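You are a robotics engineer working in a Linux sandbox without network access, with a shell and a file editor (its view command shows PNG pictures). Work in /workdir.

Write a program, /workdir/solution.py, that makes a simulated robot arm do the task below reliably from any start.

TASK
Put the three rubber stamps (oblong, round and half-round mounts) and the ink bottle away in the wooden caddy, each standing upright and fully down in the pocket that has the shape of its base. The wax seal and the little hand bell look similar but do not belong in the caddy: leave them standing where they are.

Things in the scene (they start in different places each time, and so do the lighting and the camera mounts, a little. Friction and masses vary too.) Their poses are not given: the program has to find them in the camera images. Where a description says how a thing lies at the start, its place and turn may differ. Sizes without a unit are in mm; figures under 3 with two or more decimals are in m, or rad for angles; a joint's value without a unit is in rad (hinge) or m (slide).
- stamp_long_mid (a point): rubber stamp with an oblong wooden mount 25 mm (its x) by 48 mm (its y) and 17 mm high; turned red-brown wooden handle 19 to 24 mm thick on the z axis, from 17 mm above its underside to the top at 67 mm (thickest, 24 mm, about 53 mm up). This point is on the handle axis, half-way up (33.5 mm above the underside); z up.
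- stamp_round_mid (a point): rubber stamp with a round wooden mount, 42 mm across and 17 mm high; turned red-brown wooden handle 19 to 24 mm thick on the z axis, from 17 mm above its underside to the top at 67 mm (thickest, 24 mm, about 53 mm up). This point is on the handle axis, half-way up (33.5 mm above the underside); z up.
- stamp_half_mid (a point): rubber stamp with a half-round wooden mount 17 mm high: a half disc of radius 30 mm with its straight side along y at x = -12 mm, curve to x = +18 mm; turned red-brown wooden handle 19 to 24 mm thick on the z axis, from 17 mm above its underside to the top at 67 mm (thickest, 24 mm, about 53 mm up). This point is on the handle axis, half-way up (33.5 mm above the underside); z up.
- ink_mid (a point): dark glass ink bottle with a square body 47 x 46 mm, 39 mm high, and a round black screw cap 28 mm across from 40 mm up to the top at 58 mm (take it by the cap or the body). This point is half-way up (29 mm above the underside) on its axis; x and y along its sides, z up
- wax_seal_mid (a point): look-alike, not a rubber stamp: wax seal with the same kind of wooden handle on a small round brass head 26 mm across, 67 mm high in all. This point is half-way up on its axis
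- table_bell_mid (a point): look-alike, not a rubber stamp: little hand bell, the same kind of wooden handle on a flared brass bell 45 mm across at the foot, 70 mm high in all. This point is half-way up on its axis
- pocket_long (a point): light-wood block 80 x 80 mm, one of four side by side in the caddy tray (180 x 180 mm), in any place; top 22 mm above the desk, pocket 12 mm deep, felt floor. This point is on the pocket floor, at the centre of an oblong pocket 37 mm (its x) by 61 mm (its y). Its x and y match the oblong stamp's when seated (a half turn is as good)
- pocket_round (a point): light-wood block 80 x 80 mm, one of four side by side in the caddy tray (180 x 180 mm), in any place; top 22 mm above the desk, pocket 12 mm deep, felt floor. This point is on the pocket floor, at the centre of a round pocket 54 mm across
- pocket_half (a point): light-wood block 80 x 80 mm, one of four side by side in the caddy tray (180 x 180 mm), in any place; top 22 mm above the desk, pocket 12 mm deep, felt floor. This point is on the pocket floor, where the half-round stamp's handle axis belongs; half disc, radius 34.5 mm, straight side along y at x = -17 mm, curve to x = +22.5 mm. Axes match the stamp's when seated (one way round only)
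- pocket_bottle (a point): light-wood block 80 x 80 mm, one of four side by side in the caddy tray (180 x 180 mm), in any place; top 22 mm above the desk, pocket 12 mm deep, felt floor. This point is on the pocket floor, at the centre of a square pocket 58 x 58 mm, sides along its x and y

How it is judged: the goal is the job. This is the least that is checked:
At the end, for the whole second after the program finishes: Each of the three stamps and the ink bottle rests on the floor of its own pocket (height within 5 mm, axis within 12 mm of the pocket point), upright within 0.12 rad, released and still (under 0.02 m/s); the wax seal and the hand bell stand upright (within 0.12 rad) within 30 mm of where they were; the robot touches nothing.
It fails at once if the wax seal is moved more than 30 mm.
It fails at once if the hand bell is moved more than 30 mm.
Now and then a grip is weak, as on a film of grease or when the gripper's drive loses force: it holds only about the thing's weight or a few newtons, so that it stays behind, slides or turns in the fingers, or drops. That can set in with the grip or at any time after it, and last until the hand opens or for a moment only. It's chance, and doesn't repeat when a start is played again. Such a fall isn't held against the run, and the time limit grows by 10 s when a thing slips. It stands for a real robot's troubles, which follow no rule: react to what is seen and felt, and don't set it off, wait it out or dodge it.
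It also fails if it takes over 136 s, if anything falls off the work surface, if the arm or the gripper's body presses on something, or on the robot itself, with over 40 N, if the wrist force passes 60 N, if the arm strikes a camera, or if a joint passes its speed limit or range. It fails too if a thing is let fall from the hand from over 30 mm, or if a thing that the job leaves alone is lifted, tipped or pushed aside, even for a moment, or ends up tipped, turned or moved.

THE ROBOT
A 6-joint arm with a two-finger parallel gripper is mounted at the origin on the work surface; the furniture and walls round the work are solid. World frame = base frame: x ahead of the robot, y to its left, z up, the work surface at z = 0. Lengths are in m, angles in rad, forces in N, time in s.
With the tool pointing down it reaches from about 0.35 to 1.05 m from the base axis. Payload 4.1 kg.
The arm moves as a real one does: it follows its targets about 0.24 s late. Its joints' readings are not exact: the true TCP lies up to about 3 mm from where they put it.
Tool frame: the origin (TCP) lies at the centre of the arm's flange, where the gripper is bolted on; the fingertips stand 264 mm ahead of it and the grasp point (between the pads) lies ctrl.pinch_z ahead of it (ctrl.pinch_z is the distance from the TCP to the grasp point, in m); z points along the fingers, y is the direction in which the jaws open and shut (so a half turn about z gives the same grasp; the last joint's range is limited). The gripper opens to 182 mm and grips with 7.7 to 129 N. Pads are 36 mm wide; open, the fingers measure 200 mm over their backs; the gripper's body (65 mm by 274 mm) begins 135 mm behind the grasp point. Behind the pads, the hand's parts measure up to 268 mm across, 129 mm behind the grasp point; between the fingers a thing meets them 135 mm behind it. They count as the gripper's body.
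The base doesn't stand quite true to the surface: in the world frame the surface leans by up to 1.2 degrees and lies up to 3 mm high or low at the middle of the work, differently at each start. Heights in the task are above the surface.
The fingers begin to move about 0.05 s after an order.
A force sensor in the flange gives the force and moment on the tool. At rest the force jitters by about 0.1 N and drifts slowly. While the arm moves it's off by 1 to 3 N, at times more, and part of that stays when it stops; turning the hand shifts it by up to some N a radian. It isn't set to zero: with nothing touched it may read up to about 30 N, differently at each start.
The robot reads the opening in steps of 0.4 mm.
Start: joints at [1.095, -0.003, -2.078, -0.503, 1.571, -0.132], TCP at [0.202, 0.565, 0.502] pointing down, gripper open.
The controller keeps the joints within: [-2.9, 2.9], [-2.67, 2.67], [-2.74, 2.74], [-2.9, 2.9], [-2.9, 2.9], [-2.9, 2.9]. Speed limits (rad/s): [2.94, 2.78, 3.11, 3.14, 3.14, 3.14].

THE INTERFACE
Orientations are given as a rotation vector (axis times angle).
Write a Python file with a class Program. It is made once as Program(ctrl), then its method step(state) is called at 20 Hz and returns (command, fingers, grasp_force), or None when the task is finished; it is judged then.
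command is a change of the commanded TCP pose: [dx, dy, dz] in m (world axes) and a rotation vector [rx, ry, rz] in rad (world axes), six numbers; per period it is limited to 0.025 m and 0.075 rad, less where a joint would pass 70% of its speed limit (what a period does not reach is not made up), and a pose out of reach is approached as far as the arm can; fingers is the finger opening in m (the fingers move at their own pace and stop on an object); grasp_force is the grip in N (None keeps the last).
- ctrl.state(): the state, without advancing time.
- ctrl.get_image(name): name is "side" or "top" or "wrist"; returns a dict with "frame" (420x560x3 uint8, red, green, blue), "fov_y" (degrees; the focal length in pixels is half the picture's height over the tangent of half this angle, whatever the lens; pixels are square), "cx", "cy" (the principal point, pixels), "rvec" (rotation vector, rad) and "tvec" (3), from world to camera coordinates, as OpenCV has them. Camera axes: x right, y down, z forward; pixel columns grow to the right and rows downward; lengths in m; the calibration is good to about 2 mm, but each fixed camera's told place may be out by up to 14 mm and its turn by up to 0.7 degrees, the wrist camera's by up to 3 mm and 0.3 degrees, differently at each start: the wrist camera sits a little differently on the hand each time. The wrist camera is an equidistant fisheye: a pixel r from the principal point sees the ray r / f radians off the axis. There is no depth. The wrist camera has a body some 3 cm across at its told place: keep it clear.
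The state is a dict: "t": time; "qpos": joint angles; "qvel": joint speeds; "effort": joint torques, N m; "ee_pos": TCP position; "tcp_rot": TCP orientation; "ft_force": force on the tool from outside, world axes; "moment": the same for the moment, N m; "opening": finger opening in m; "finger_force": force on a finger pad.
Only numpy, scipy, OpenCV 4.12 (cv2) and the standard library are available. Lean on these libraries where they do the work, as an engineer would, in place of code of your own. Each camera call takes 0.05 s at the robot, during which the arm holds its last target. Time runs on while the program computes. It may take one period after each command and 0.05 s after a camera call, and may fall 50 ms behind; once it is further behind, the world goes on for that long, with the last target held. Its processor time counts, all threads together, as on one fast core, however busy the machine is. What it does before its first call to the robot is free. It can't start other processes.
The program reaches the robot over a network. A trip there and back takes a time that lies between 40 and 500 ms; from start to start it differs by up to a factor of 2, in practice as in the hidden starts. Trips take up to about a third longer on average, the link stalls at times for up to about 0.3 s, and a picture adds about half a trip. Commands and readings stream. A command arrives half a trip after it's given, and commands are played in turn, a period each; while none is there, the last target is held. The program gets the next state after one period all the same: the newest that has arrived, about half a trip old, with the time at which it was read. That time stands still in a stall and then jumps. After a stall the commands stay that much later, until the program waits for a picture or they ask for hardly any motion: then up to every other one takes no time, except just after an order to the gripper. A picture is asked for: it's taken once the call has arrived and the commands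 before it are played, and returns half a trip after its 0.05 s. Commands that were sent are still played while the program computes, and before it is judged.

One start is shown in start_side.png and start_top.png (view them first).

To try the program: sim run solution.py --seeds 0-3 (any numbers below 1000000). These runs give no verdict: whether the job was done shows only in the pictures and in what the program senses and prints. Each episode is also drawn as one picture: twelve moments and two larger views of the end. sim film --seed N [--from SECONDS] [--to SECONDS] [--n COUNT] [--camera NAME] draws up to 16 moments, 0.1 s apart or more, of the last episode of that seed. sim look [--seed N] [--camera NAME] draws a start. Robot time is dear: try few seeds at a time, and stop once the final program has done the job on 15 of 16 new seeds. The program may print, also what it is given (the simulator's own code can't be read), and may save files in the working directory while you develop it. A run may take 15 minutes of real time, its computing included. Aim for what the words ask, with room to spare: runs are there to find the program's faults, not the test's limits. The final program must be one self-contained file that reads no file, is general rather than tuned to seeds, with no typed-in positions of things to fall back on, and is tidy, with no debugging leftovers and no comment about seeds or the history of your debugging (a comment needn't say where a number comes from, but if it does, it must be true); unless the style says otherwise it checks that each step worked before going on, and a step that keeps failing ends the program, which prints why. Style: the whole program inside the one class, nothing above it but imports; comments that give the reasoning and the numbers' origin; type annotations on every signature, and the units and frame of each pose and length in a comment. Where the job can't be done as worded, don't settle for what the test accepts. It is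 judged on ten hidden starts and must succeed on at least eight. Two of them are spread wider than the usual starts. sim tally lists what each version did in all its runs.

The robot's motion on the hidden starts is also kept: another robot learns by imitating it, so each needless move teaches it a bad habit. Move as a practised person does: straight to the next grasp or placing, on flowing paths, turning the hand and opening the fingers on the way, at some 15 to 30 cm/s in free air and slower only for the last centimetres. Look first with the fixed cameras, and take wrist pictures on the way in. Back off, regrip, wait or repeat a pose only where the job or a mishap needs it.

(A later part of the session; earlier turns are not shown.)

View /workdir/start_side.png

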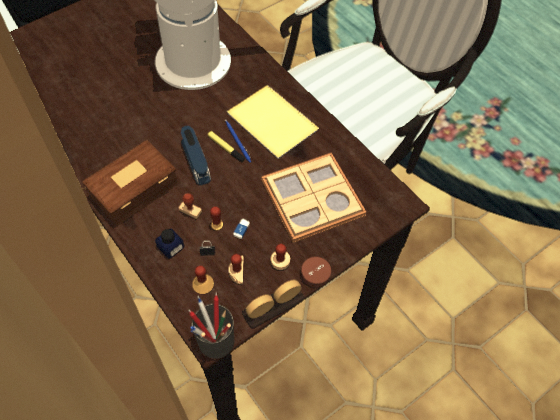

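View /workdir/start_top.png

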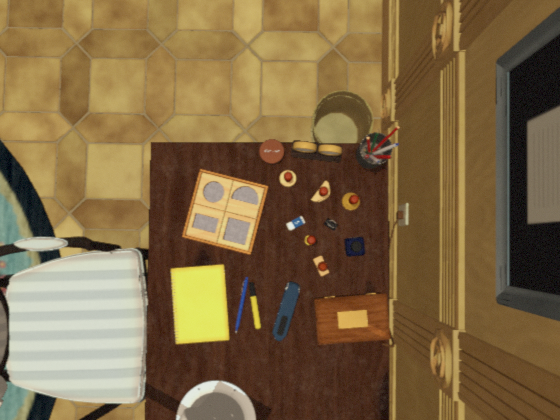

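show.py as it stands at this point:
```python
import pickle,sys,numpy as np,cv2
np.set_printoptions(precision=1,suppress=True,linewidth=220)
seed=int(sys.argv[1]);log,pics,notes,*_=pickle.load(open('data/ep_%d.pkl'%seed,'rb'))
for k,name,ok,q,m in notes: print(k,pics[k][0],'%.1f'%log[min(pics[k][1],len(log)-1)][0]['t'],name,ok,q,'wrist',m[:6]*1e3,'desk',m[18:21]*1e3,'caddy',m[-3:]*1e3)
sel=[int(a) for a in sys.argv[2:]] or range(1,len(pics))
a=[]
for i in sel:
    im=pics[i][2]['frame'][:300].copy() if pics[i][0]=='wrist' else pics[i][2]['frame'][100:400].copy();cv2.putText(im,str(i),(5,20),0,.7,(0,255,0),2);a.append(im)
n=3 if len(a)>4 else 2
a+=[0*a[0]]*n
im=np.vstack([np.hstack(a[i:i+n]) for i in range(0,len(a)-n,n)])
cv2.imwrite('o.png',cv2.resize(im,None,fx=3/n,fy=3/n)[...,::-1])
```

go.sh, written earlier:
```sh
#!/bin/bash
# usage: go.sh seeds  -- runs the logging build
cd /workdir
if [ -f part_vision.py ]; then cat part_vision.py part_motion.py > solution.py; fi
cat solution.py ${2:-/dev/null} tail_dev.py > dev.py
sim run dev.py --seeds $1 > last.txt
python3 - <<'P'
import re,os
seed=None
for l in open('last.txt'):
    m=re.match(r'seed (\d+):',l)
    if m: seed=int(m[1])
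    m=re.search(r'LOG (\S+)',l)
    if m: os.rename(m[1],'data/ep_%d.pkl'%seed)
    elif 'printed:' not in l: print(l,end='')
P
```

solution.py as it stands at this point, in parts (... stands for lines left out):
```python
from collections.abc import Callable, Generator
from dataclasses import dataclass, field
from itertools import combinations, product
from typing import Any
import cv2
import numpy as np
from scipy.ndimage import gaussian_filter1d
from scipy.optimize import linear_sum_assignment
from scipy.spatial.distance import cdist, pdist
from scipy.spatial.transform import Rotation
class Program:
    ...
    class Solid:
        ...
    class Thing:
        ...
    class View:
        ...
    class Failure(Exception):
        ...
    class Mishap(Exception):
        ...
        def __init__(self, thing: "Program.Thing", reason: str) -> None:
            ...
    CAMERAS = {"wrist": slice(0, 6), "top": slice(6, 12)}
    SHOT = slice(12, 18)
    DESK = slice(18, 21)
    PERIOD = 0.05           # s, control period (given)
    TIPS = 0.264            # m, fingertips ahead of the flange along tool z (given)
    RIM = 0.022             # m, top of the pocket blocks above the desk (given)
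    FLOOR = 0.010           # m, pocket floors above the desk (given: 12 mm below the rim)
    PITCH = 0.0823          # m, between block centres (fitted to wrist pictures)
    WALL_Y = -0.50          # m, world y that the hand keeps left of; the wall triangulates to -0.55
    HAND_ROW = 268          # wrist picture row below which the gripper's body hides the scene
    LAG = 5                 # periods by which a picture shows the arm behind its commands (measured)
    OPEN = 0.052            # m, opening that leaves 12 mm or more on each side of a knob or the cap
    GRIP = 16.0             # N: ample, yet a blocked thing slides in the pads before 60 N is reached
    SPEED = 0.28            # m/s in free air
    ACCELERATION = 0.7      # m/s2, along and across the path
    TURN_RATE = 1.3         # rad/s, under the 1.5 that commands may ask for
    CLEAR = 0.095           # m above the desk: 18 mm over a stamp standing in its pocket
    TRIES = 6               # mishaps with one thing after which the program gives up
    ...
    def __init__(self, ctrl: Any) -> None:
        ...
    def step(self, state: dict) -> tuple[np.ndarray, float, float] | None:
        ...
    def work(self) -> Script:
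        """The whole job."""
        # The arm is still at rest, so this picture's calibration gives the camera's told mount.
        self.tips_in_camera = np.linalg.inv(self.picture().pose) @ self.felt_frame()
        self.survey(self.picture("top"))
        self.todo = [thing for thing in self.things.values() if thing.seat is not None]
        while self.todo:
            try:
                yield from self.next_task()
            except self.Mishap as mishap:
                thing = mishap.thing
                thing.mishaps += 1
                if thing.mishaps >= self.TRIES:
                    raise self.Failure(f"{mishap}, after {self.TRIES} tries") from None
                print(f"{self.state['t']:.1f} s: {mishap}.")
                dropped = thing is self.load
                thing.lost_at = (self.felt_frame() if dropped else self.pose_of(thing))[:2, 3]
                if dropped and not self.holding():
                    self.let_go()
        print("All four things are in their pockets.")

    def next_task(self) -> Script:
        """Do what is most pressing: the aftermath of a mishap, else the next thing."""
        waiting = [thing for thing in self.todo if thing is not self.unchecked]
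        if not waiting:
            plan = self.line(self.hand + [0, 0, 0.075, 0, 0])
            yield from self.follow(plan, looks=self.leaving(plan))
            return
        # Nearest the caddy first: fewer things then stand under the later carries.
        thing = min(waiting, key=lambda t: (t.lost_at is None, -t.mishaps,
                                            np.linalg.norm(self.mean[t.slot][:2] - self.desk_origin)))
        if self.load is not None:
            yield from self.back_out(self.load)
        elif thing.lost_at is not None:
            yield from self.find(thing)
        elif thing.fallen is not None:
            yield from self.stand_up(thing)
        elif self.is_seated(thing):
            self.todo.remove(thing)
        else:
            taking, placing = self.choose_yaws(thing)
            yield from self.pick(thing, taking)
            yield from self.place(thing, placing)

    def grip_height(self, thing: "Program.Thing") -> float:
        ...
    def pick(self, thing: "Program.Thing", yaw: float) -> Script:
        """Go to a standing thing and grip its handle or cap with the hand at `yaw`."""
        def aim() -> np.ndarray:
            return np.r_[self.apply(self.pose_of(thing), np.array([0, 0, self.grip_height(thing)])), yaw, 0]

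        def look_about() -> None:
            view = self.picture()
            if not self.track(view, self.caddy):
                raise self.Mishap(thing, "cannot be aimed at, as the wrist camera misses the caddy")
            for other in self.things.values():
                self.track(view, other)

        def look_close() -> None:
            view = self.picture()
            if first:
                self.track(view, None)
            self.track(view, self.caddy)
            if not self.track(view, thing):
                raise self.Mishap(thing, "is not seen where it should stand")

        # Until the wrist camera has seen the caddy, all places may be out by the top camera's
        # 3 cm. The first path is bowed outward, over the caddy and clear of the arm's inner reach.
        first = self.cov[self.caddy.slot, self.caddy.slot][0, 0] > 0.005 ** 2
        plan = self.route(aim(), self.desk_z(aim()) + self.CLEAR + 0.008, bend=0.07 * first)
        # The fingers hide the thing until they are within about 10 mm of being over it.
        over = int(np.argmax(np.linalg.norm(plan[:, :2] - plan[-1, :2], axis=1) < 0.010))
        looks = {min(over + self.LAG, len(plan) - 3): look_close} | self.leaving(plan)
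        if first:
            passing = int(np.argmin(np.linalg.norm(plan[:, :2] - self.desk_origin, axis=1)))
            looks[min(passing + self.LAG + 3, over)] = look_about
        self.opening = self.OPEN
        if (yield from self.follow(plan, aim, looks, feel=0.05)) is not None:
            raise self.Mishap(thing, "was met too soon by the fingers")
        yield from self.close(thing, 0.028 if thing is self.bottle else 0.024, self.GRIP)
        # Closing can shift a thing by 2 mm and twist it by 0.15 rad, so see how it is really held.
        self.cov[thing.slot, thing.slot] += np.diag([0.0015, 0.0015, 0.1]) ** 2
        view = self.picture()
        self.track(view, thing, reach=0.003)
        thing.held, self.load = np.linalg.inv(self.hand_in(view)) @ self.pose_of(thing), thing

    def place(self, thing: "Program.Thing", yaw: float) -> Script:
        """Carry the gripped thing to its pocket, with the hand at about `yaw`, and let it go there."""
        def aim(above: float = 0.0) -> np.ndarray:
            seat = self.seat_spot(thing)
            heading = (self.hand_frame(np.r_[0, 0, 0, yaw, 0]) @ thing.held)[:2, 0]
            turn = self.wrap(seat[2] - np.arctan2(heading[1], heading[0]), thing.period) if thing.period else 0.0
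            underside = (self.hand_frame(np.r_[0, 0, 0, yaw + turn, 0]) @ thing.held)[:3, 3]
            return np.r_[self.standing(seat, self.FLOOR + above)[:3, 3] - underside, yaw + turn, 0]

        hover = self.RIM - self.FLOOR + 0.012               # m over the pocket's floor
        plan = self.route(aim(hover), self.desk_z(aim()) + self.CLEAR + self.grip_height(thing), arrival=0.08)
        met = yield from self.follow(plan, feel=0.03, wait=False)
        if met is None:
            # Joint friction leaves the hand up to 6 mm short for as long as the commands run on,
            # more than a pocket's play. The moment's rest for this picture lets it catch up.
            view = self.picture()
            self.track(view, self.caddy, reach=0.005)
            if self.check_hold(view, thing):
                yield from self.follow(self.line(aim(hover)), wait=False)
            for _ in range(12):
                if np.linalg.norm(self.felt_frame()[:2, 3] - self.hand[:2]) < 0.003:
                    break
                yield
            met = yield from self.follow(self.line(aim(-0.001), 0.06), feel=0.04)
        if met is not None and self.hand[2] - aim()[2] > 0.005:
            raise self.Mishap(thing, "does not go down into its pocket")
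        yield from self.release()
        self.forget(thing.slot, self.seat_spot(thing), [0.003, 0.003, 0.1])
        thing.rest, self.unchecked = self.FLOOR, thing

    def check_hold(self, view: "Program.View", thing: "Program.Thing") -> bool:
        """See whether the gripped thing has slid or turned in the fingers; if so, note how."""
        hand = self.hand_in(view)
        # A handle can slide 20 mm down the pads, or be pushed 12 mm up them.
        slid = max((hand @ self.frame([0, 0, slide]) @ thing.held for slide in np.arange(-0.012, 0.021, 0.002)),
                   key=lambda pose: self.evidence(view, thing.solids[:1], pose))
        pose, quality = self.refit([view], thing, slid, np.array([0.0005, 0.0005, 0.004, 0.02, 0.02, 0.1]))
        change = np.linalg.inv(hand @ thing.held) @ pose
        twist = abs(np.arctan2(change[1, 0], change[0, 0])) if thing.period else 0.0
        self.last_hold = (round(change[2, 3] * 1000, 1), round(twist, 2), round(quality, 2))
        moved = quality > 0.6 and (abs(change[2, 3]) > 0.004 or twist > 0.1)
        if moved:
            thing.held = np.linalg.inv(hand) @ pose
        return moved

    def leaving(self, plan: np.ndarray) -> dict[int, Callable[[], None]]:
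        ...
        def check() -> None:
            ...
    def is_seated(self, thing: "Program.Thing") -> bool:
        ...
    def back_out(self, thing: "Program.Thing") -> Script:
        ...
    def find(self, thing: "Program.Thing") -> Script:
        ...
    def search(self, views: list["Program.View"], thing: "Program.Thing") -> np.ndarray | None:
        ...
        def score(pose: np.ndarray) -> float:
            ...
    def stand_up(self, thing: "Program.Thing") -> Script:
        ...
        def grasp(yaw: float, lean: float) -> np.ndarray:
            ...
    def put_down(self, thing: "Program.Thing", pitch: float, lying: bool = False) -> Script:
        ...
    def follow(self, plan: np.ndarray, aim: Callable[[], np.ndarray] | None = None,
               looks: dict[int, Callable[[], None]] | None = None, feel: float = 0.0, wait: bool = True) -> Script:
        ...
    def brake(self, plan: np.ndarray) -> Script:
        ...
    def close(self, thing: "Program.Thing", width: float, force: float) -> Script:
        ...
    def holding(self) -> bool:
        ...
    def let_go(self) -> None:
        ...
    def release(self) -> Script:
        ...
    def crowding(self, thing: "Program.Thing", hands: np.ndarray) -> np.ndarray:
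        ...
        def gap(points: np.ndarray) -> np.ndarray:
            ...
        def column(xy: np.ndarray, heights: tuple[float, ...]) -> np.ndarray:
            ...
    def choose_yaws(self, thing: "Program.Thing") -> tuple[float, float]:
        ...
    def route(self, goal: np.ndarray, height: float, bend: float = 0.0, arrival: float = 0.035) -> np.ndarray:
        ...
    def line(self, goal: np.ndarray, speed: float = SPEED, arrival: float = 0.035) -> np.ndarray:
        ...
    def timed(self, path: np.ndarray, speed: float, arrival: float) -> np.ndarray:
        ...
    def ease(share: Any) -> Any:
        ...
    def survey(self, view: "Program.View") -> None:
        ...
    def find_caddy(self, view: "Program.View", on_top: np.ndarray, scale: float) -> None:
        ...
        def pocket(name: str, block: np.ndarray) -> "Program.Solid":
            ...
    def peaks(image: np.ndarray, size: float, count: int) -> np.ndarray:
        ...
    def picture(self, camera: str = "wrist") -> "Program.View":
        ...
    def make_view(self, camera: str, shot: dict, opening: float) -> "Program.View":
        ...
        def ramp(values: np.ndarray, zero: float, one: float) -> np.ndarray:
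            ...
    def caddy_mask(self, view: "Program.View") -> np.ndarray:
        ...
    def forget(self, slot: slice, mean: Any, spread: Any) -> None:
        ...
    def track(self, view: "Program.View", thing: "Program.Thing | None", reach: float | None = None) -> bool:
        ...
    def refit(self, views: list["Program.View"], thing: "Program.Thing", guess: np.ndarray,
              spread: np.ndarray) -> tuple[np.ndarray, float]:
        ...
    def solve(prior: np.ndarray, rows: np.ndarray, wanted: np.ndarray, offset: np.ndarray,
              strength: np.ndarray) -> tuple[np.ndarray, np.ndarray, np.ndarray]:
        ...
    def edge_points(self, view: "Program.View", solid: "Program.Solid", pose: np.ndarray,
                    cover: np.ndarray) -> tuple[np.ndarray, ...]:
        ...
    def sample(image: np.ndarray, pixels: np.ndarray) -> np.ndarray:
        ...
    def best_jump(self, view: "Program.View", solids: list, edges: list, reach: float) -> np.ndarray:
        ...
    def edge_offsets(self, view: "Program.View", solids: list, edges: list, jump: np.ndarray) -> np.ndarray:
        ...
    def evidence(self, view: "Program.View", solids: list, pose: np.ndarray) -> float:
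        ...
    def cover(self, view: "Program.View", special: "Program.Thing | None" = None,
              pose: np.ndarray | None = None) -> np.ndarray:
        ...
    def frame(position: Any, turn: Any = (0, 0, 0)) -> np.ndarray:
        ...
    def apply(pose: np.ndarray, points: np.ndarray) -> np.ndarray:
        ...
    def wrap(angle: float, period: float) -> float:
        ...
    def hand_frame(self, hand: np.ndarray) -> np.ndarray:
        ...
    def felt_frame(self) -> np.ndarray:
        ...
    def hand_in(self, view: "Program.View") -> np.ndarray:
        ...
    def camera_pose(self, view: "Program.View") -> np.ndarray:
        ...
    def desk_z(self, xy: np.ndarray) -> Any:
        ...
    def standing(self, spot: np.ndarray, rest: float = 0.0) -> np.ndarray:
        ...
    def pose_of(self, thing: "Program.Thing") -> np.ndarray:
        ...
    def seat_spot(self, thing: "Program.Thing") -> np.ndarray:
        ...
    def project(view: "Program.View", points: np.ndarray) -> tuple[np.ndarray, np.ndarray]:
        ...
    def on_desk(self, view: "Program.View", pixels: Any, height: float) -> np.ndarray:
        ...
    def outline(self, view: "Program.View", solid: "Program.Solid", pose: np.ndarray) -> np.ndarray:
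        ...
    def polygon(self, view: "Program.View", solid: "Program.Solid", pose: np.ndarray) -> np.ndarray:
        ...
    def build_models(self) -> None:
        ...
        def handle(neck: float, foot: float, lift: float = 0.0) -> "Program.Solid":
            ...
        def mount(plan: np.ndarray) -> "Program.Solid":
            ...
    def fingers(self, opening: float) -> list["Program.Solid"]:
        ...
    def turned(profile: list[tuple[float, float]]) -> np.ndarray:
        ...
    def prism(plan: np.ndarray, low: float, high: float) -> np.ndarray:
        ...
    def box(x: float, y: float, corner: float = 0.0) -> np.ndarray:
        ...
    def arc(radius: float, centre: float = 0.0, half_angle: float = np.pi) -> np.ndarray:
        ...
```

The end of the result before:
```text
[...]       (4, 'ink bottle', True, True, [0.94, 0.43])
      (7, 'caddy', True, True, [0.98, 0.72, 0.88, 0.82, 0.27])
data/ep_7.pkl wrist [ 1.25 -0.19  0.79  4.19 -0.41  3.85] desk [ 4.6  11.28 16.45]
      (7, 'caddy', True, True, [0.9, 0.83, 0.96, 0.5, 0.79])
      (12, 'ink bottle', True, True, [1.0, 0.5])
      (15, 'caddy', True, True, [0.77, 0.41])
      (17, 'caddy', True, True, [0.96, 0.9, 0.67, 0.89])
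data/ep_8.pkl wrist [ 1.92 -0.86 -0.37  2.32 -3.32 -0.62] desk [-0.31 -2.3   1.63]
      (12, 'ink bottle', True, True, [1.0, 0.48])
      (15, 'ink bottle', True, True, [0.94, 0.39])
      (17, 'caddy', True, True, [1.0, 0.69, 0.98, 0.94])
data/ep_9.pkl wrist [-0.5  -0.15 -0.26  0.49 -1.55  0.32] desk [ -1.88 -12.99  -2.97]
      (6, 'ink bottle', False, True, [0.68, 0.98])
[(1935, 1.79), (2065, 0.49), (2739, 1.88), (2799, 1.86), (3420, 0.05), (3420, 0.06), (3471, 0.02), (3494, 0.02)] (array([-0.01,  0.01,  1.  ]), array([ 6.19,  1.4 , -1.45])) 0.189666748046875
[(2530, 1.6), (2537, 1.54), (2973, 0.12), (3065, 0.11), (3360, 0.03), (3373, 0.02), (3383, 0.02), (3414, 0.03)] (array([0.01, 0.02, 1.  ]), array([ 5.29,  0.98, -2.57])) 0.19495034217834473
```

```bash
cd /workdir && export OMP_NUM_THREADS=1 OPENBLAS_NUM_THREADS=1; cat weak.py tr.py; python3 weak.py data/ep_*.pkl data/v1/ep_*.pkl
```

```text
import pickle,sys,glob,numpy as np
for f in sys.argv[1:]:
    log=pickle.load(open(f,'rb'))[0]
    o=np.array([l[2] for l in log]);t=np.array([l[0]['t'] for l in log]);ff=np.array([l[0]['finger_force'] for l in log]);w=np.array([l[0]['opening'] for l in log])*1e3
    st=np.nonzero((o[1:]==0)&(o[:-1]>0))[0];en=list(np.nonzero((o[1:]>0)&(o[:-1]==0))[0])+[len(o)-1]
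    for a,b in zip(st,en):
        k=a+np.argmax(ff[a:b+1]>1)+1
        if k<b and (ff[k:b].min()<0.8*ff[k:b].max() or np.ptp(w[k:b])>0.9): print(f,'%.1f-%.1f'%(t[k],t[b]),'ff',np.round(ff[k-1:b:3]).astype(int).tolist(),'w',np.round(w[k:b:5],1).tolist())
import pickle,sys,numpy as np
from scipy.spatial.transform import Rotation as R
np.set_printoptions(precision=1,suppress=True,linewidth=220)
log,pics,notes,*_=pickle.load(open('data/ep_%s.pkl'%sys.argv[1],'rb'))
pi={p[1]:i for i,p in enumerate(pics)}
for i,(s,h,o,c) in enumerate(log):
    if float(sys.argv[2])<=s['t']<=float(sys.argv[3]):
        tip=s['ee_pos']+R.from_rotvec(s['tcp_rot']).apply([0,0,.264])
        print('%.2f'%s['t'],h[:3]*1e3,'%.2f %.2f'%tuple(h[3:]),tip*1e3,s['ft_force'],'%.1f %.1f ff %.1f cpu %.0f'%(o*1e3,s['opening']*1e3,s['finger_force'],c*1e3),'PIC%d'%pi[i] if i in pi else '')
data/ep_8.pkl 18.4-19.0 ff [16, 8, 8, 8, 0] w [26.4, 26.4, 6.9]
data/ep_8.pkl 21.5-24.8 ff [16, 16, 16, 16, 16, 16, 16, 16, 16, 16, 16, 16, 16, 16, 16, 16, 16, 16, 16, 16, 16, 16] w [26.4, 26.4, 26.4, 26.4, 26.4, 26.4, 26.4, 25.3, 25.3, 25.3, 25.3, 25.3, 25.3]
data/v1/ep_3.pkl 5.4-6.7 ff [18, 18, 5, 5, 0, 0, 0, 0, 0] w [26.0, 26.4, 23.0, 0.4, 0.4]
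data/v1/ep_6.pkl 27.1-30.4 ff [18, 18, 3, 3, 3, 3, 3, 3, 3, 3, 3, 3, 3, 3, 3, 3, 3, 3, 3, 3, 3, 3] w [22.2, 22.6, 22.6, 22.6, 22.6, 22.6, 22.6, 22.6, 22.6, 22.6, 22.6, 22.6, 22.6]
data/v1/ep_7.pkl 5.4-8.7 ff [18, 18, 4, 4, 4, 4, 4, 4, 4, 4, 4, 4, 4, 4, 4, 4, 4, 4, 4, 4, 4, 4] w [22.2, 22.6, 22.6, 22.6, 22.6, 22.6, 22.6, 22.6, 22.6, 22.6, 22.6, 22.6, 22.6]
```

```bash
cd /workdir && export OMP_NUM_THREADS=1 OPENBLAS_NUM_THREADS=1; python3 tr.py 8 18.0 19.6; echo; python3 tr.py 8 21.3 23.8;  python3 - <<'E'
import pickle,numpy as np
from scipy.spatial.transform import Rotation as R
for f,a,b in(('data/v1/ep_6.pkl',26.9,27.9),('data/v1/ep_7.pkl',5.2,6.2),('data/v1/ep_3.pkl',5.2,6.3)):
    log=pickle.load(open(f,'rb'))[0]
    print([(round(l[0]['t'],2),round(l[0]['finger_force']),round(1e3*(l[0]['ee_pos'][2]-.264))) for l in log if a<l[0]['t']<b])
E
```

```text
18.04 [ 581.3 -228.8   43.7] -0.93 0.00 [ 581.6 -229.2   44.6] [ 1.5 14.8  3.6] 0.0 49.0 ff 0.0 cpu 0 
18.09 [ 581.3 -228.8   43.7] -0.93 0.00 [ 581.6 -229.2   44.6] [ 1.8 14.8  3.8] 0.0 40.2 ff 0.0 cpu 0 
18.14 [ 581.3 -228.8   43.7] -0.93 0.00 [ 581.6 -229.2   44.6] [ 1.4 14.9  3.7] 0.0 28.7 ff 0.0 cpu 0 
18.19 [ 581.3 -228.8   45.4] -0.93 0.00 [ 581.6 -229.2   44.6] [ 1.4 14.7  2.8] 0.0 26.4 ff 16.0 cpu 12 PIC12
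18.39 [ 581.3 -228.8   48.2] -0.93 0.00 [ 581.6 -229.2   44.6] [ 1.3 14.8  4.4] 0.0 26.4 ff 8.5 cpu 0 
18.44 [ 581.3 -228.8   53. ] -0.93 0.00 [ 581.6 -229.2   44.6] [ 1.5 14.8  4.3] 0.0 26.4 ff 8.1 cpu 0 
18.49 [ 581.3 -228.8   59.6] -0.93 0.00 [ 581.6 -229.2   44.6] [ 1.4 14.9  4.4] 0.0 26.4 ff 8.1 cpu 0 
18.54 [ 581.3 -228.8   67.9] -0.93 0.00 [ 581.6 -229.2   44.6] [ 1.6 15.1  4.2] 0.0 26.4 ff 8.0 cpu 0 
18.59 [ 581.3 -228.8   77.9] -0.93 0.00 [ 581.6 -229.2   44.6] [ 1.4 14.7  4.4] 0.0 26.4 ff 8.0 cpu 0 
18.64 [ 581.3 -228.8   89.3] -0.93 0.00 [ 581.6 -229.2   44.7] [ 1.4 15.1  2.2] 0.0 26.4 ff 8.0 cpu 0 
18.69 [ 581.3 -228.4   99.6] -0.93 0.00 [ 580.9 -228.8   45.4] [ 2.5 14.5  2.1] 0.0 26.4 ff 8.0 cpu 1 
18.74 [ 581.5 -226.6  108. ] -0.93 0.00 [ 579.3 -227.9   47.4] [ 1.7 14.5  1.7] 0.0 26.0 ff 8.0 cpu 0 
18.79 [ 581.9 -223.3  115.3] -0.94 0.00 [ 577.7 -227.    51.5] [ 2.7 14.5  2.1] 0.0 25.7 ff 8.0 cpu 0 
18.84 [ 582.3 -219.4  120.3] -0.94 0.00 [ 576.3 -226.3   57.5] [ 4.2 16.   5.2] 0.0 19.9 ff 0.0 cpu 0 
18.89 [ 582.7 -215.9  123.7] -0.94 0.00 [ 575.4 -225.8   65. ] [ 1.9 15.7  2.8] 0.0 6.9 ff 0.0 cpu 0 
18.94 [ 583.  -213.3  125.8] -0.95 0.00 [ 575.4 -225.8   73.8] [ 0.6 15.7  2.4] 0.0 2.3 ff 0.0 cpu 0 
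18.99 [ 583.1 -212.   126.9] -0.95 0.00 [ 575.8 -226.    83.3] [ 1.2 14.5  4. ] 0.0 0.8 ff 0.0 cpu 0 
19.04 [ 583.1 -212.   126.9] -0.95 0.00 [ 576.3 -226.3   92.5] [ 1.2 14.3  4.4] 52.0 0.4 ff 0.0 cpu 0 
19.09 [ 583.1 -212.   126.9] -0.95 0.00 [ 576.5 -226.4  100.7] [ 1.  14.1  4.3] 52.0 0.4 ff 0.0 cpu 0 
19.14 [ 583.1 -212.   126.9] -0.95 0.00 [ 576.4 -226.   107.5] [ 0.8 13.6  4.8] 52.0 0.4 ff 0.0 cpu 0 
19.19 [ 583.1 -212.   126.9] -0.95 0.00 [ 576.6 -224.4  112.9] [ 1.  14.8  4.1] 52.0 3.4 ff 0.0 cpu 0 
19.24 [ 583.1 -212.   126.9] -0.95 0.00 [ 577.4 -222.1  117.1] [ 1.4 15.5  4.2] 52.0 12.3 ff 0.0 cpu 0 
19.29 [ 583.1 -212.   126.9] -0.95 0.00 [ 578.5 -219.8  120.3] [ 2.  14.9  4.2] 52.0 23.7 ff 0.0 cpu 0 
19.34 [ 583.1 -212.   126.9] -0.95 0.00 [ 579.7 -217.8  122.5] [ 2.4 14.6  4.3] 52.0 35.6 ff 0.0 cpu 0 
19.39 [ 583.1 -212.   126.9] -0.95 0.00 [ 580.6 -216.2  123.8] [ 2.1 15.   4.2] 52.0 46.0 ff 0.0 cpu 0 
19.44 [ 583.1 -212.   126.9] -0.95 0.00 [ 581.2 -214.9  124.6] [ 1.5 15.2  4. ] 52.0 49.8 ff 0.0 cpu 0 
19.49 [ 583.1 -212.   126.9] -0.95 0.00 [ 581.6 -213.9  125.1] [ 1.5 15.5  3.4] 52.0 51.3 ff 0.0 cpu 0 
19.54 [ 582.8 -213.3  126.5] -0.95 0.00 [ 582.  -213.3  125.4] [ 2.2 14.7  3.5] 52.0 51.7 ff 0.0 cpu 14 PIC13

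21.48 [ 578.5 -228.7   47.3] -0.95 0.00 [ 579.2 -229.3   44.3] [-0.8 15.7  9.8] 0.0 26.4 ff 16.1 cpu 0 
21.53 [ 578.5 -228.7   52.1] -0.95 0.00 [ 579.2 -229.3   44.3] [-0.7 15.7  9.8] 0.0 26.4 ff 16.1 cpu 0 
21.58 [ 578.5 -228.7   58.5] -0.95 0.00 [ 579.2 -229.3   44.3] [-0.9 15.6  9.9] 0.0 26.4 ff 16.1 cpu 0 
21.63 [ 578.5 -228.7   66.7] -0.95 0.00 [ 579.2 -229.3   44.3] [-0.7 15.5  9.8] 0.0 26.4 ff 16.1 cpu 0 
21.68 [ 578.5 -228.7   76.6] -0.95 0.00 [ 579.2 -229.3   44.3] [-0.7 16.1 10. ] 0.0 26.4 ff 16.1 cpu 0 
21.73 [ 578.5 -228.7   88. ] -0.95 0.00 [ 579.2 -229.3   44.4] [ 1.5 14.7  1.7] 0.0 26.4 ff 16.0 cpu 0 
21.78 [ 578.6 -228.5   98.4] -0.95 0.00 [ 578.5 -228.9   44.9] [ 2.1 14.   1.3] 0.0 26.4 ff 15.9 cpu 0 
21.83 [ 578.8 -226.9  107.1] -0.95 0.00 [ 576.7 -227.9   46.4] [ 1.4 15.  -0.4] 0.0 26.4 ff 15.9 cpu 0 
21.88 [ 579.1 -223.9  114.4] -0.95 0.00 [ 575.  -227.    50.2] [ 1.4 14.7  0.8] 0.0 26.4 ff 15.9 cpu 0 
21.93 [ 579.7 -219.3  120.8] -0.95 0.00 [ 573.5 -226.2   56. ] [ 1.3 14.8  1. ] 0.0 26.4 ff 15.9 cpu 0 
21.98 [ 580.4 -213.3  126.2] -0.96 0.00 [ 572.4 -225.6   63.3] [ 0.9 14.7 -0.3] 0.0 26.4 ff 15.9 cpu 0 
22.03 [ 581.3 -205.4  130.8] -0.96 0.00 [ 572.3 -225.5   72.1] [ 2.1 14.8  0.8] 0.0 26.4 ff 15.9 cpu 0 
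22.08 [ 582.5 -195.5  134.5] -0.96 0.00 [ 572.9 -225.8   81.7] [ 1.7 14.4  0.9] 0.0 26.4 ff 15.9 cpu 0 
22.13 [ 584.  -183.5  137.1] -0.96 0.00 [ 573.4 -226.1   91.1] [ 1.8 14.8  1.2] 0.0 26.4 ff 15.9 cpu 0 
22.18 [ 585.6 -170.   138.5] -0.97 0.00 [ 573.5 -226.2   99.6] [ 1.5 13.2  2.1] 0.0 26.4 ff 15.9 cpu 1 
22.23 [ 587.2 -156.3  138.8] -0.97 0.00 [ 573.5 -225.   107.2] [ 0.3 12.7  2.5] 0.0 26.4 ff 15.9 cpu 0 
22.28 [ 588.9 -142.6  138.8] -0.98 0.00 [ 573.8 -221.4  113.6] [ 1.3 12.3  2.3] 0.0 26.4 ff 15.9 cpu 0 
22.33 [ 590.5 -128.9  138.8] -0.98 0.00 [ 574.5 -215.6  119.2] [ 1.6 12.2  2.1] 0.0 26.4 ff 15.9 cpu 0 
22.38 [ 592.2 -115.3  138.8] -0.99 0.00 [ 576.1 -207.3  124.1] [ 1.1 12.9  2. ] 0.0 26.4 ff 15.9 cpu 0 
22.43 [ 593.8 -101.6  138.8] -1.00 0.00 [ 578.7 -197.6  128.8] [ 2.2 14.2  1.9] 0.0 26.4 ff 15.9 cpu 0 
22.48 [595.5 -87.9 138.8] -1.00 0.00 [ 581.9 -187.   132.9] [ 1.9 13.9  1.8] 0.0 26.4 ff 15.9 cpu 0 
22.53 [597.1 -74.2 138.8] -1.01 0.00 [ 585.5 -175.7  136.5] [ 1.5 15.4  1.4] 0.0 26.4 ff 15.9 cpu 1 
22.58 [598.8 -60.6 138.8] -1.01 0.00 [ 589.  -163.8  139.3] [ 2.4 14.9  2.6] 0.0 26.4 ff 15.9 cpu 0 
22.63 [600.4 -46.9 138.8] -1.02 0.00 [ 591.5 -151.   140.7] [ 2.9 15.2  2. ] 0.0 26.4 ff 15.9 cpu 0 
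22.68 [602.  -33.2 138.8] -1.02 0.00 [ 593.2 -137.6  141. ] [ 1.6 14.9  1.5] 0.0 26.4 ff 15.9 cpu 0 
22.73 [603.7 -19.5 138.8] -1.03 0.00 [ 594.7 -124.   141. ] [ 1.4 13.6  1.8] 0.0 26.4 ff 15.9 cpu 1 
22.78 [605.3  -5.9 138.8] -1.04 0.00 [ 596.3 -110.4  140.9] [ 2.5 12.9  0.9] 0.0 26.4 ff 15.9 cpu 0 
22.83 [607.    7.8 138.8] -1.04 0.00 [598.  -96.7 140.9] [ 1.  13.9  0.7] 0.0 26.4 ff 15.9 cpu 0 
22.88 [608.6  21.5 138.8] -1.05 0.00 [599.7 -83.  140.9] [ 2.1 14.8  1.2] 0.0 26.4 ff 15.9 cpu 0 
22.93 [610.3  35.2 138.1] -1.05 0.00 [601.4 -69.3 140.8] [ 2.7 14.9  2.2] 0.0 26.4 ff 15.9 cpu 0 
22.98 [611.8  48.3 136.2] -1.05 0.00 [602.7 -55.5 140.8] [ 3.4 14.9  0.5] 0.0 26.4 ff 15.9 cpu 0 
23.03 [613.2  59.5 133.1] -1.06 0.00 [603.7 -41.7 140.7] [ 2.9 14.5  0.6] 0.0 26.4 ff 15.9 cpu 0 
23.08 [614.3  68.5 129.1] -1.06 0.00 [604.3 -27.8 140.5] [ 2.2 14.   1.7] 0.0 26.4 ff 15.9 cpu 1 
23.13 [615.1  75.6 124.1] -1.06 0.00 [604.7 -14.  140.2] [ 2.  13.8  4.4] 0.0 25.7 ff 14.9 cpu 0 
23.18 [615.8  81.1 118.3] -1.07 0.00 [605.3  -0.2 139.4] [ 1.  14.6  2.8] 0.0 25.3 ff 16.0 cpu 0 
23.23 [616.2  85.  111.6] -1.07 0.00 [606.4  13.2 138.4] [ 1.8 15.   3.2] 0.0 25.3 ff 16.0 cpu 0 
23.28 [616.5  87.5 103.8] -1.07 0.00 [607.2  25.9 136.7] [ 3.1 15.3  3.4] 0.0 25.3 ff 16.0 cpu 0 
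23.33 [616.7  88.4  95.9] -1.07 0.00 [607.6  37.7 133.8] [ 1.1 14.5  0.6] 0.0 25.3 ff 16.0 cpu 0 
23.38 [616.7  88.4  89.5] -1.07 0.00 [608.8  48.1 130.7] [ 2.6 15.5  2.6] 0.0 25.3 ff 16.0 cpu 0 
23.43 [616.7  88.4  84.1] -1.07 0.00 [610.   56.9 126.8] [ 2.1 16.   2.7] 0.0 25.3 ff 16.0 cpu 0 
23.48 [616.7  88.4  79.7] -1.07 0.00 [611.1  64.3 122.1] [ 2.7 15.4  2.1] 0.0 25.3 ff 16.0 cpu 0 
23.53 [616.6  88.3  80.3] -1.07 0.00 [612.8  70.5 116.9] [ 2.2 15.2  2.3] 0.0 25.3 ff 16.0 cpu 29 PIC16
23.73 [616.6  88.1  81.4] -1.06 0.00 [619.4  82.   95.5] [ 4.  15.7  1.8] 0.0 25.3 ff 16.0 cpu 0 
23.78 [616.6  87.8  83.2] -1.04 0.00 [619.5  83.1  91. ] [ 4.4 15.3  1.5] 0.0 25.3 ff 15.9 cpu 0 
[(26.92, 0, 34), (26.97, 0, 34), (27.02, 18, 34), (27.07, 18, 34), (27.12, 18, 34), (27.17, 18, 34), (27.22, 6, 34), (27.27, 3, 34), (27.32, 3, 34), (27.37, 3, 34), (27.42, 3, 35), (27.47, 3, 36), (27.52, 3, 40), (27.57, 3, 46), (27.62, 3, 53), (27.67, 3, 61), (27.72, 3, 70), (27.77, 3, 79), (27.82, 3, 88), (27.87, 3, 95)]
[(5.22, 0, 32), (5.28, 0, 32), (5.33, 18, 32), (5.38, 18, 32), (5.42, 18, 32), (5.47, 18, 32), (5.53, 5, 32), (5.58, 4, 32), (5.62, 4, 32), (5.67, 4, 32), (5.72, 4, 33), (5.78, 4, 36), (5.83, 4, 40), (5.88, 4, 46), (5.92, 4, 54), (5.97, 4, 62), (6.03, 4, 70), (6.08, 4, 79), (6.12, 4, 87), (6.17, 4, 94)]
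[(5.21, 0, 44), (5.26, 0, 44), (5.31, 0, 44), (5.36, 18, 44), (5.41, 18, 44), (5.46, 18, 44), (5.51, 18, 44), (5.56, 8, 44), (5.61, 5, 44), (5.66, 5, 44), (5.71, 5, 44), (5.76, 5, 45), (5.81, 5, 46), (5.86, 5, 50), (5.91, 3, 55), (5.96, 0, 62), (6.01, 0, 70), (6.06, 0, 80), (6.11, 0, 89), (6.16, 0, 97), (6.21, 0, 105), (6.26, 0, 111)]
```

```bash
cd /workdir && python3 - <<'E'
s=open('solution.py').read()
def rep(a,b):
    global s
    assert s.count(a)==1,(s.count(a),a)
    s=s.replace(a,b)
rep('''                thing = mishap.thing
                thing.mishaps += 1
                if thing.mishaps >= self.TRIES:
                    raise self.Failure(f"{mishap}, after {self.TRIES} tries") from None
                print(f"{self.state['t']:.1f} s: {mishap}.")
                dropped = thing is self.load
''','''                self.count(mishap)
                thing = mishap.thing
                dropped = thing is self.load
''')
rep('''    def next_task(self)''','''    def count(self, mishap: "Program.Mishap") -> None:
        """Report a mishap, and give up if its thing has had too many."""
        mishap.thing.mishaps += 1
        if mishap.thing.mishaps >= self.TRIES:
            raise self.Failure(f"{mishap}, after {self.TRIES} tries")
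        print(f"{self.state['t']:.1f} s: {mishap}.")

    def next_task(self)''')
rep('''        yield from self.close(thing, 0.028 if thing is self.bottle else 0.024, self.GRIP)
        # Closing can shift a thing by 2 mm and twist it by 0.15 rad, so see how it is really held.
        self.cov[thing.slot, thing.slot] += np.diag([0.0015, 0.0015, 0.1]) ** 2
        view = self.picture()
        self.track(view, thing, reach=0.003)
        thing.held, self.load = np.linalg.inv(self.hand_in(view)) @ self.pose_of(thing), thing
''','''        yield from self.grip(thing)

    def grip(self, thing: "Program.Thing") -> Script:
        """Close on the standing thing between the fingers, and see how it is held."""
        yield from self.close(thing, 0.028 if thing is self.bottle else 0.024, self.GRIP)
        # Closing centres the thing in the jaws and may turn it (m, m, rad).
        self.cov[thing.slot, thing.slot] += np.diag([0.0015, 0.0015, 0.1]) ** 2
        view = self.picture()
        self.track(view, thing, reach=0.003)
        thing.held, self.load = np.linalg.inv(self.hand_in(view)) @ self.pose_of(thing), thing

    def lift(self, thing: "Program.Thing", plan: np.ndarray) -> Script:
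        """Play the upright start of a carry. If the grip fades, grip anew and return False."""
        start = self.hand
        for hand in plan:
            if self.state["finger_force"] < 0.75 * self.force:
                self.count(self.Mishap(thing, "is gripped too weakly"))
                yield from self.follow(self.line(start))
                yield from self.release()
                yield from self.grip(thing)
                return False
            self.hand = hand
            yield
        return True
''')
rep('''        plan = self.route(aim(hover), self.desk_z(aim()) + self.CLEAR + self.grip_height(thing), arrival=0.08)
        met = yield from self.follow(plan, feel=0.03, wait=False)
''','''        while True:
            plan = self.route(aim(hover), self.desk_z(aim()) + self.CLEAR + self.grip_height(thing), arrival=0.08)
            if (yield from self.lift(thing, plan[:self.LAG])):
                break
        met = yield from self.follow(plan[self.LAG:], feel=0.03, wait=False)
''')
rep('''            met = yield from self.follow(self.line(aim(-0.001), 0.06), feel=0.04)
''','''            # On so short a way down the elbow may stick, which swings the hand up to 5 mm outward.
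            goal = aim()
            goal[:2] -= 0.0013 * goal[:2] / np.linalg.norm(goal[:2])
            met = yield from self.follow(self.line(goal, 0.06, arrival=0.02), feel=0.04)
''')
rep("abs(change[2, 3]) > 0.004 or","abs(change[2, 3]) > 0.005 or")
open('solution.py','w').write(s)
E
cat > patch_drop.py <<'E'

_P0 = Program
class Program(_P0):
    """dev only: lets one thing go in mid-carry to exercise the recovery"""
    _done = False; _n = 0
    def step(self, state):
        r = super().step(state)
        if r is None: return r
        if not hasattr(self, '_who'):
            self._who = ['oblong stamp', 'ink bottle', 'half-round stamp', 'round stamp'][int(1e4 * abs(self.mean[-3])) % 4]
        if self._done is False and self.load is not None and self.load.name == self._who:
            if np.linalg.norm(self.hand[:2] - self.mean[self.load.slot][:2]) > 0.10:
                self._done = 0; print('forced drop', self._who, state['t'])
        if self._done is not False and self._done < 3:
            self._done += 1; return r[0], 0.034, r[2]
        return r
E
./go.sh 24-27 patch_drop.py
```

```text
seed 24: ran (53.13 s, 1.38 s of it while the program computed)
  peaks (forces smoothed over 0.04 s; joint_speed as a share of its limit): {'wrist_N': 7.44, 'joint_speed': 0.4}
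    forced drop ink bottle 5.45
    6.0 s: the ink bottle slipped out of the fingers.
    search [(580, 1.01), (830, 0.18), (940, 1.44), (982, 1.44), (1095, 1.67)] [[-0.872, -0.479, -0.1], [0.553, -0.077, 0.027]]
    All four things are in their pockets.
    holds [(-1.6, 0.02, 0.93), (-0.5, 0.0, 1.0), (0.3, 0.01, 1.0), (-0.3, 0.0, 1.0)]
seed 25: ran (44.64 s, 3.28 s of it while the program computed)
  peaks (forces smoothed over 0.04 s; joint_speed as a share of its limit): {'wrist_N': 11.02, 'joint_speed': 0.3}
    forced drop half-round stamp 26.5417
    27.1 s: the half-round stamp slipped out of the fingers.
    search [(682, 1.86), (724, 1.89), (727, 1.79)] [[-0.952, -0.222, -0.213], [0.291, -0.323, 0.09]]
    34.3 s: the half-round stamp has moved since it was found.
    search [] None
    search [] None
    Stopped: the half-round stamp cannot be found again.
    holds [(-7.2, 0.1, 1.0), (0.9, 0.0, 1.0), (1.4, 0.12, 0.91)]
seed 26: ran (53.42 s, 1.63 s of it while the program computed)
  peaks (forces smoothed over 0.04 s; joint_speed as a share of its limit): {'wrist_N': 10.49, 'joint_speed': 0.39}
    forced drop round stamp 26.9583
    27.6 s: the round stamp slipped out of the fingers.
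    search [(785, 1.82), (853, 1.17), (985, 1.7), (1455, 1.33), (1467, 1.34), (1519, 1.33), (1519, 1.34), (1540, 1.34)] [[0.882, -0.411, 0.232], [0.475, -0.254, 0.021]]
    All four things are in their pockets.
    holds [(-1.8, 0.0, 1.0), (-4.1, 0.01, 0.9), (2.1, 0.05, 0.85), (0.1, 0.0, 1.0)]
seed 27: ran (103.04 s, 5.65 s of it while the program computed)
  peaks (forces smoothed over 0.04 s; joint_speed as a share of its limit): {'wrist_N': 33.1, 'joint_speed': 0.44}
    5.8 s: the ink bottle slipped out of the fingers.
    forced drop round stamp 24.2583
    24.9 s: the round stamp slipped out of the fingers.
    search [(1198, 1.27), (1242, 1.33), (1795, 1.72), (1842, 1.71), (1848, 1.7), (1851, 1.7), (1889, 1.7)] [[-0.499, 0.856, -0.133], [0.43, -0.235, 0.024]]
    search [(856, 0.69), (861, 0.69), (890, 0.69), (1383, 1.62), (1477, 1.62), (1479, 1.62), (1481, 1.62), (1490, 1.62)] [[0.999, -0.019, -0.05], [0.394, -0.166, 0.018]]
    search [(1359, 1.62), (1369, 1.62), (1372, 1.62), (1416, 1.47)] [[0.995, -0.013, 0.097], [0.394, -0.155, 0.015]]
    search [(806, 0.89), (813, 0.77), (840, 0.66), (1360, 1.69), (1364, 1.69), (1403, 1.69), (1421, 1.69), (1462, 1.68)] [[0.994, -0.015, -0.108], [0.39, -0.134, 0.022]]
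    All four things are in their pockets.
    holds [(-4.3, 0.02, 0.97), (-0.4, 0.02, 1.0), (-0.2, 0.0, 1.0), (-0.0, 0.03, 0.79)]
seed 24 drawn, picture: /workdir/pics/film_47_24.png
seed 25 drawn, picture: /workdir/pics/film_47_25.png
seed 26 drawn, picture: /workdir/pics/film_47_26.png
seed 27 drawn, picture: /workdir/pics/film_47_27.png
4 run
```

View /workdir/pics/film_47_24.png

```bash
cd /workdir && export OMP_NUM_THREADS=1 OPENBLAS_NUM_THREADS=1; python3 show.py 25 15 16 17 18 19 20 21 22 23| tail -22
```

View /workdir/o.png

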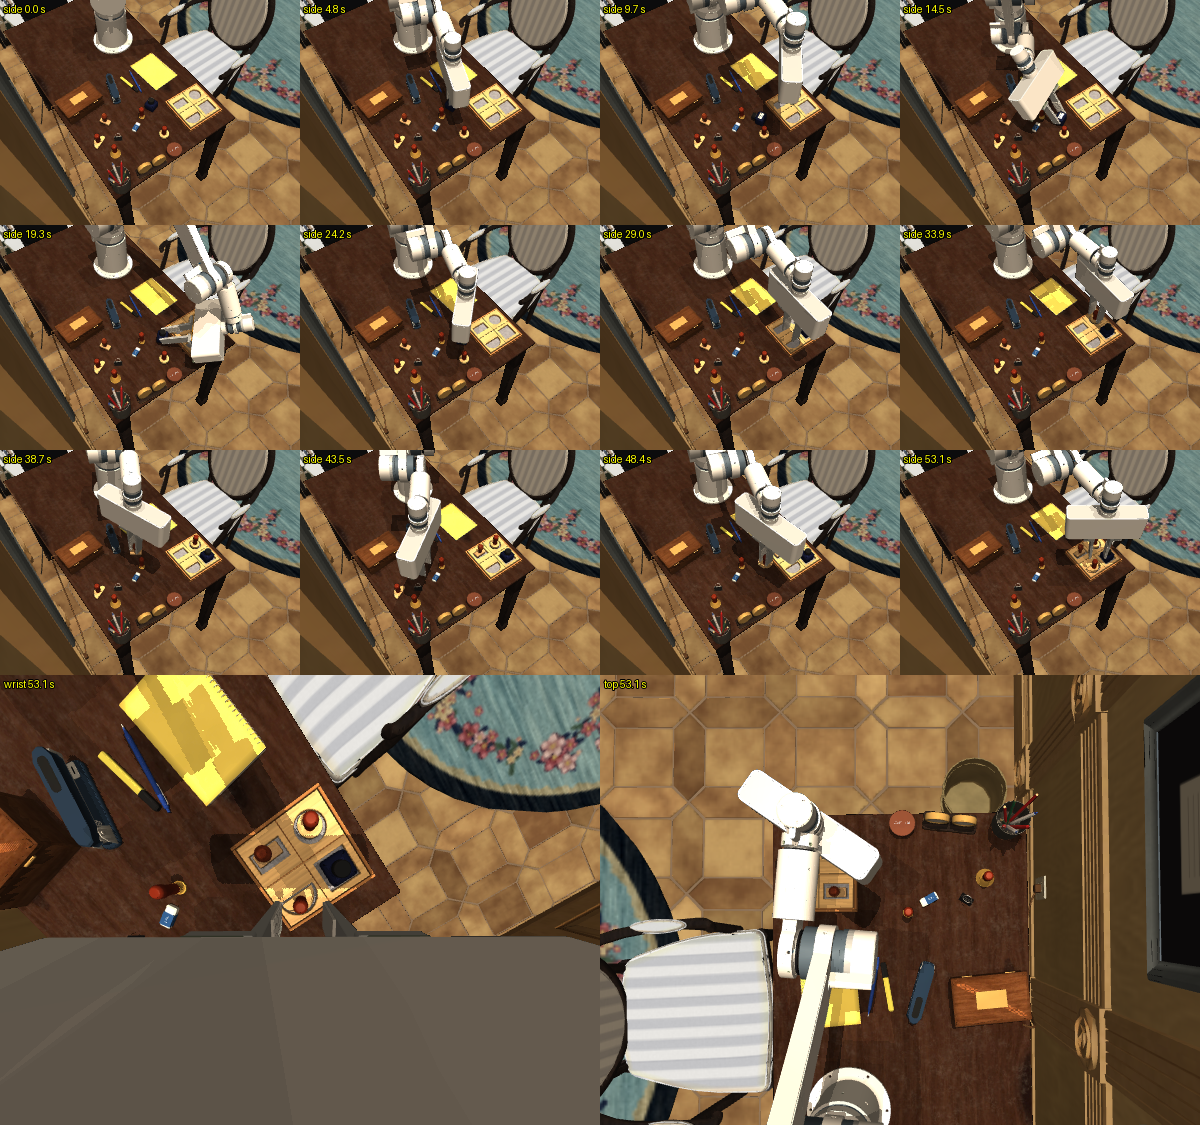

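```text
7 wrist 10.7 round stamp True [1.0, 1.0] wrist [ 1.9 -1.3 -0.4  1.3  2.4  2.4] desk [  0.  -10.5  -4. ] caddy [514.6 -16.5 -63. ]
8 wrist 11.8 round stamp True [1.0] wrist [ 1.9 -1.3 -0.4  1.3  2.4  2.4] desk [  0.  -10.5  -4. ] caddy [514.6 -16.5 -63.1]
9 wrist 13.6 caddy True [1.0, 0.9, 0.97, 1.0, 0.9] wrist [ 2.  -1.2 -0.4  1.3  2.2  2.3] desk [  0.2 -10.4  -4. ] caddy [514.7 -16.6 -64. ]
10 wrist 15.5 caddy True [1.0, 0.87, 0.94, 1.0, 0.83] wrist [ 2.  -1.2 -0.4  1.4  2.   2.3] desk [  0.3 -10.8  -4.5] caddy [514.7 -16.6 -64. ]
10 wrist 15.5 round stamp True [1.0, 1.0] wrist [ 2.  -1.3 -0.4  1.2  2.1  2.3] desk [ 0.3 -9.7 -3.8] caddy [514.8 -16.7 -64. ]
11 wrist 17.0 caddy True [0.77, 0.73] wrist [ 1.9 -1.4 -0.3  0.6  2.5  2.9] desk [ 0.3 -9.8 -4.7] caddy [514.7 -16.4 -64.9]
11 wrist 17.0 oblong stamp True [1.0, 1.0] wrist [ 1.9 -1.5 -0.3  0.4  2.4  3.1] desk [ 0.3 -9.7 -5.1] caddy [514.8 -16.5 -64.9]
12 wrist 18.2 oblong stamp True [1.0] wrist [ 2.  -1.5 -0.3  0.5  2.4  3.1] desk [ 0.3 -9.7 -4.7] caddy [514.8 -16.4 -64.9]
13 wrist 20.6 caddy True [1.0, 0.94, 1.0, 1.0, 0.93] wrist [ 1.9 -1.5 -0.3  0.3  2.5  3.2] desk [ 0.3 -9.9 -4.8] caddy [514.7 -16.7 -64.5]
14 wrist 22.7 caddy True [1.0, 0.88, 0.94, 1.0, 0.88] wrist [ 1.9 -1.5 -0.3  0.1  2.7  3.2] desk [  0.3 -10.1  -5.3] caddy [514.6 -16.8 -64.3]
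14 wrist 22.7 oblong stamp True [1.0, 1.0] wrist [ 2.  -1.5 -0.2  0.1  2.5  3.2] desk [  0.3 -10.2  -4.7] caddy [514.6 -16.8 -64.4]
15 wrist 24.3 caddy False [0.41, 0.44] wrist [ 2.  -1.5 -0.2  0.1  2.5  3.2] desk [  0.3 -10.2  -4.7] caddy [514.6 -16.8 -64.4]
15 wrist 24.3 half-round stamp True [1.0, 1.0] wrist [ 2.  -1.6 -0.2 -0.3  2.3  3. ] desk [  0.2 -11.1  -4.5] caddy [514.6 -16.8 -64.3]
16 wrist 25.5 half-round stamp True [1.0] wrist [ 2.  -1.6 -0.2 -0.3  2.3  3. ] desk [  0.2 -11.1  -4.6] caddy [514.6 -16.9 -64.3]
17 wrist 27.7 half-round stamp False None wrist [ 2.  -1.6 -0.2 -0.3  2.3  3. ] desk [  0.2 -11.1  -4.6] caddy [514.6 -16.9 -64.3]
18 wrist 29.5 caddy True [1.0, 0.71, 1.0, 0.95, 0.71] wrist [ 2.  -1.6 -0.2 -0.5  2.5  3.2] desk [  0.2 -11.1  -5. ] caddy [514.4 -16.8 -64.6]
19 wrist 31.1 caddy True [1.0, 0.57, 1.0, 1.0] wrist [ 2.  -1.7 -0.2 -0.7  2.5  3.4] desk [  0.2 -11.   -5.2] caddy [514.4 -16.7 -64.7]
21 wrist 34.5 half-round stamp False [0.0, 0.0] wrist [ 2.  -1.7 -0.2 -0.7  2.5  3.4] desk [  0.2 -11.   -5.2] caddy [514.4 -16.7 -64.7]
22 wrist 36.0 caddy True [0.89] wrist [ 1.8 -1.8 -0.1 -1.3  3.1  3.2] desk [  0.1 -10.8  -5.7] caddy [514.8 -16.8 -63.4]
23 wrist 38.1 caddy False None wrist [ 1.8 -1.8 -0.1 -1.3  3.1  3.2] desk [  0.1 -10.8  -5.7] caddy [514.8 -16.8 -63.4]
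24 wrist 40.2 caddy False None wrist [ 1.8 -1.8 -0.1 -1.3  3.1  3.2] desk [  0.1 -10.8  -5.7] caddy [514.8 -16.8 -63.4]
25 wrist 42.1 caddy False None wrist [ 1.8 -1.8 -0.1 -1.3  3.1  3.2] desk [  0.1 -10.8  -5.7] caddy [514.8 -16.8 -63.4]
```

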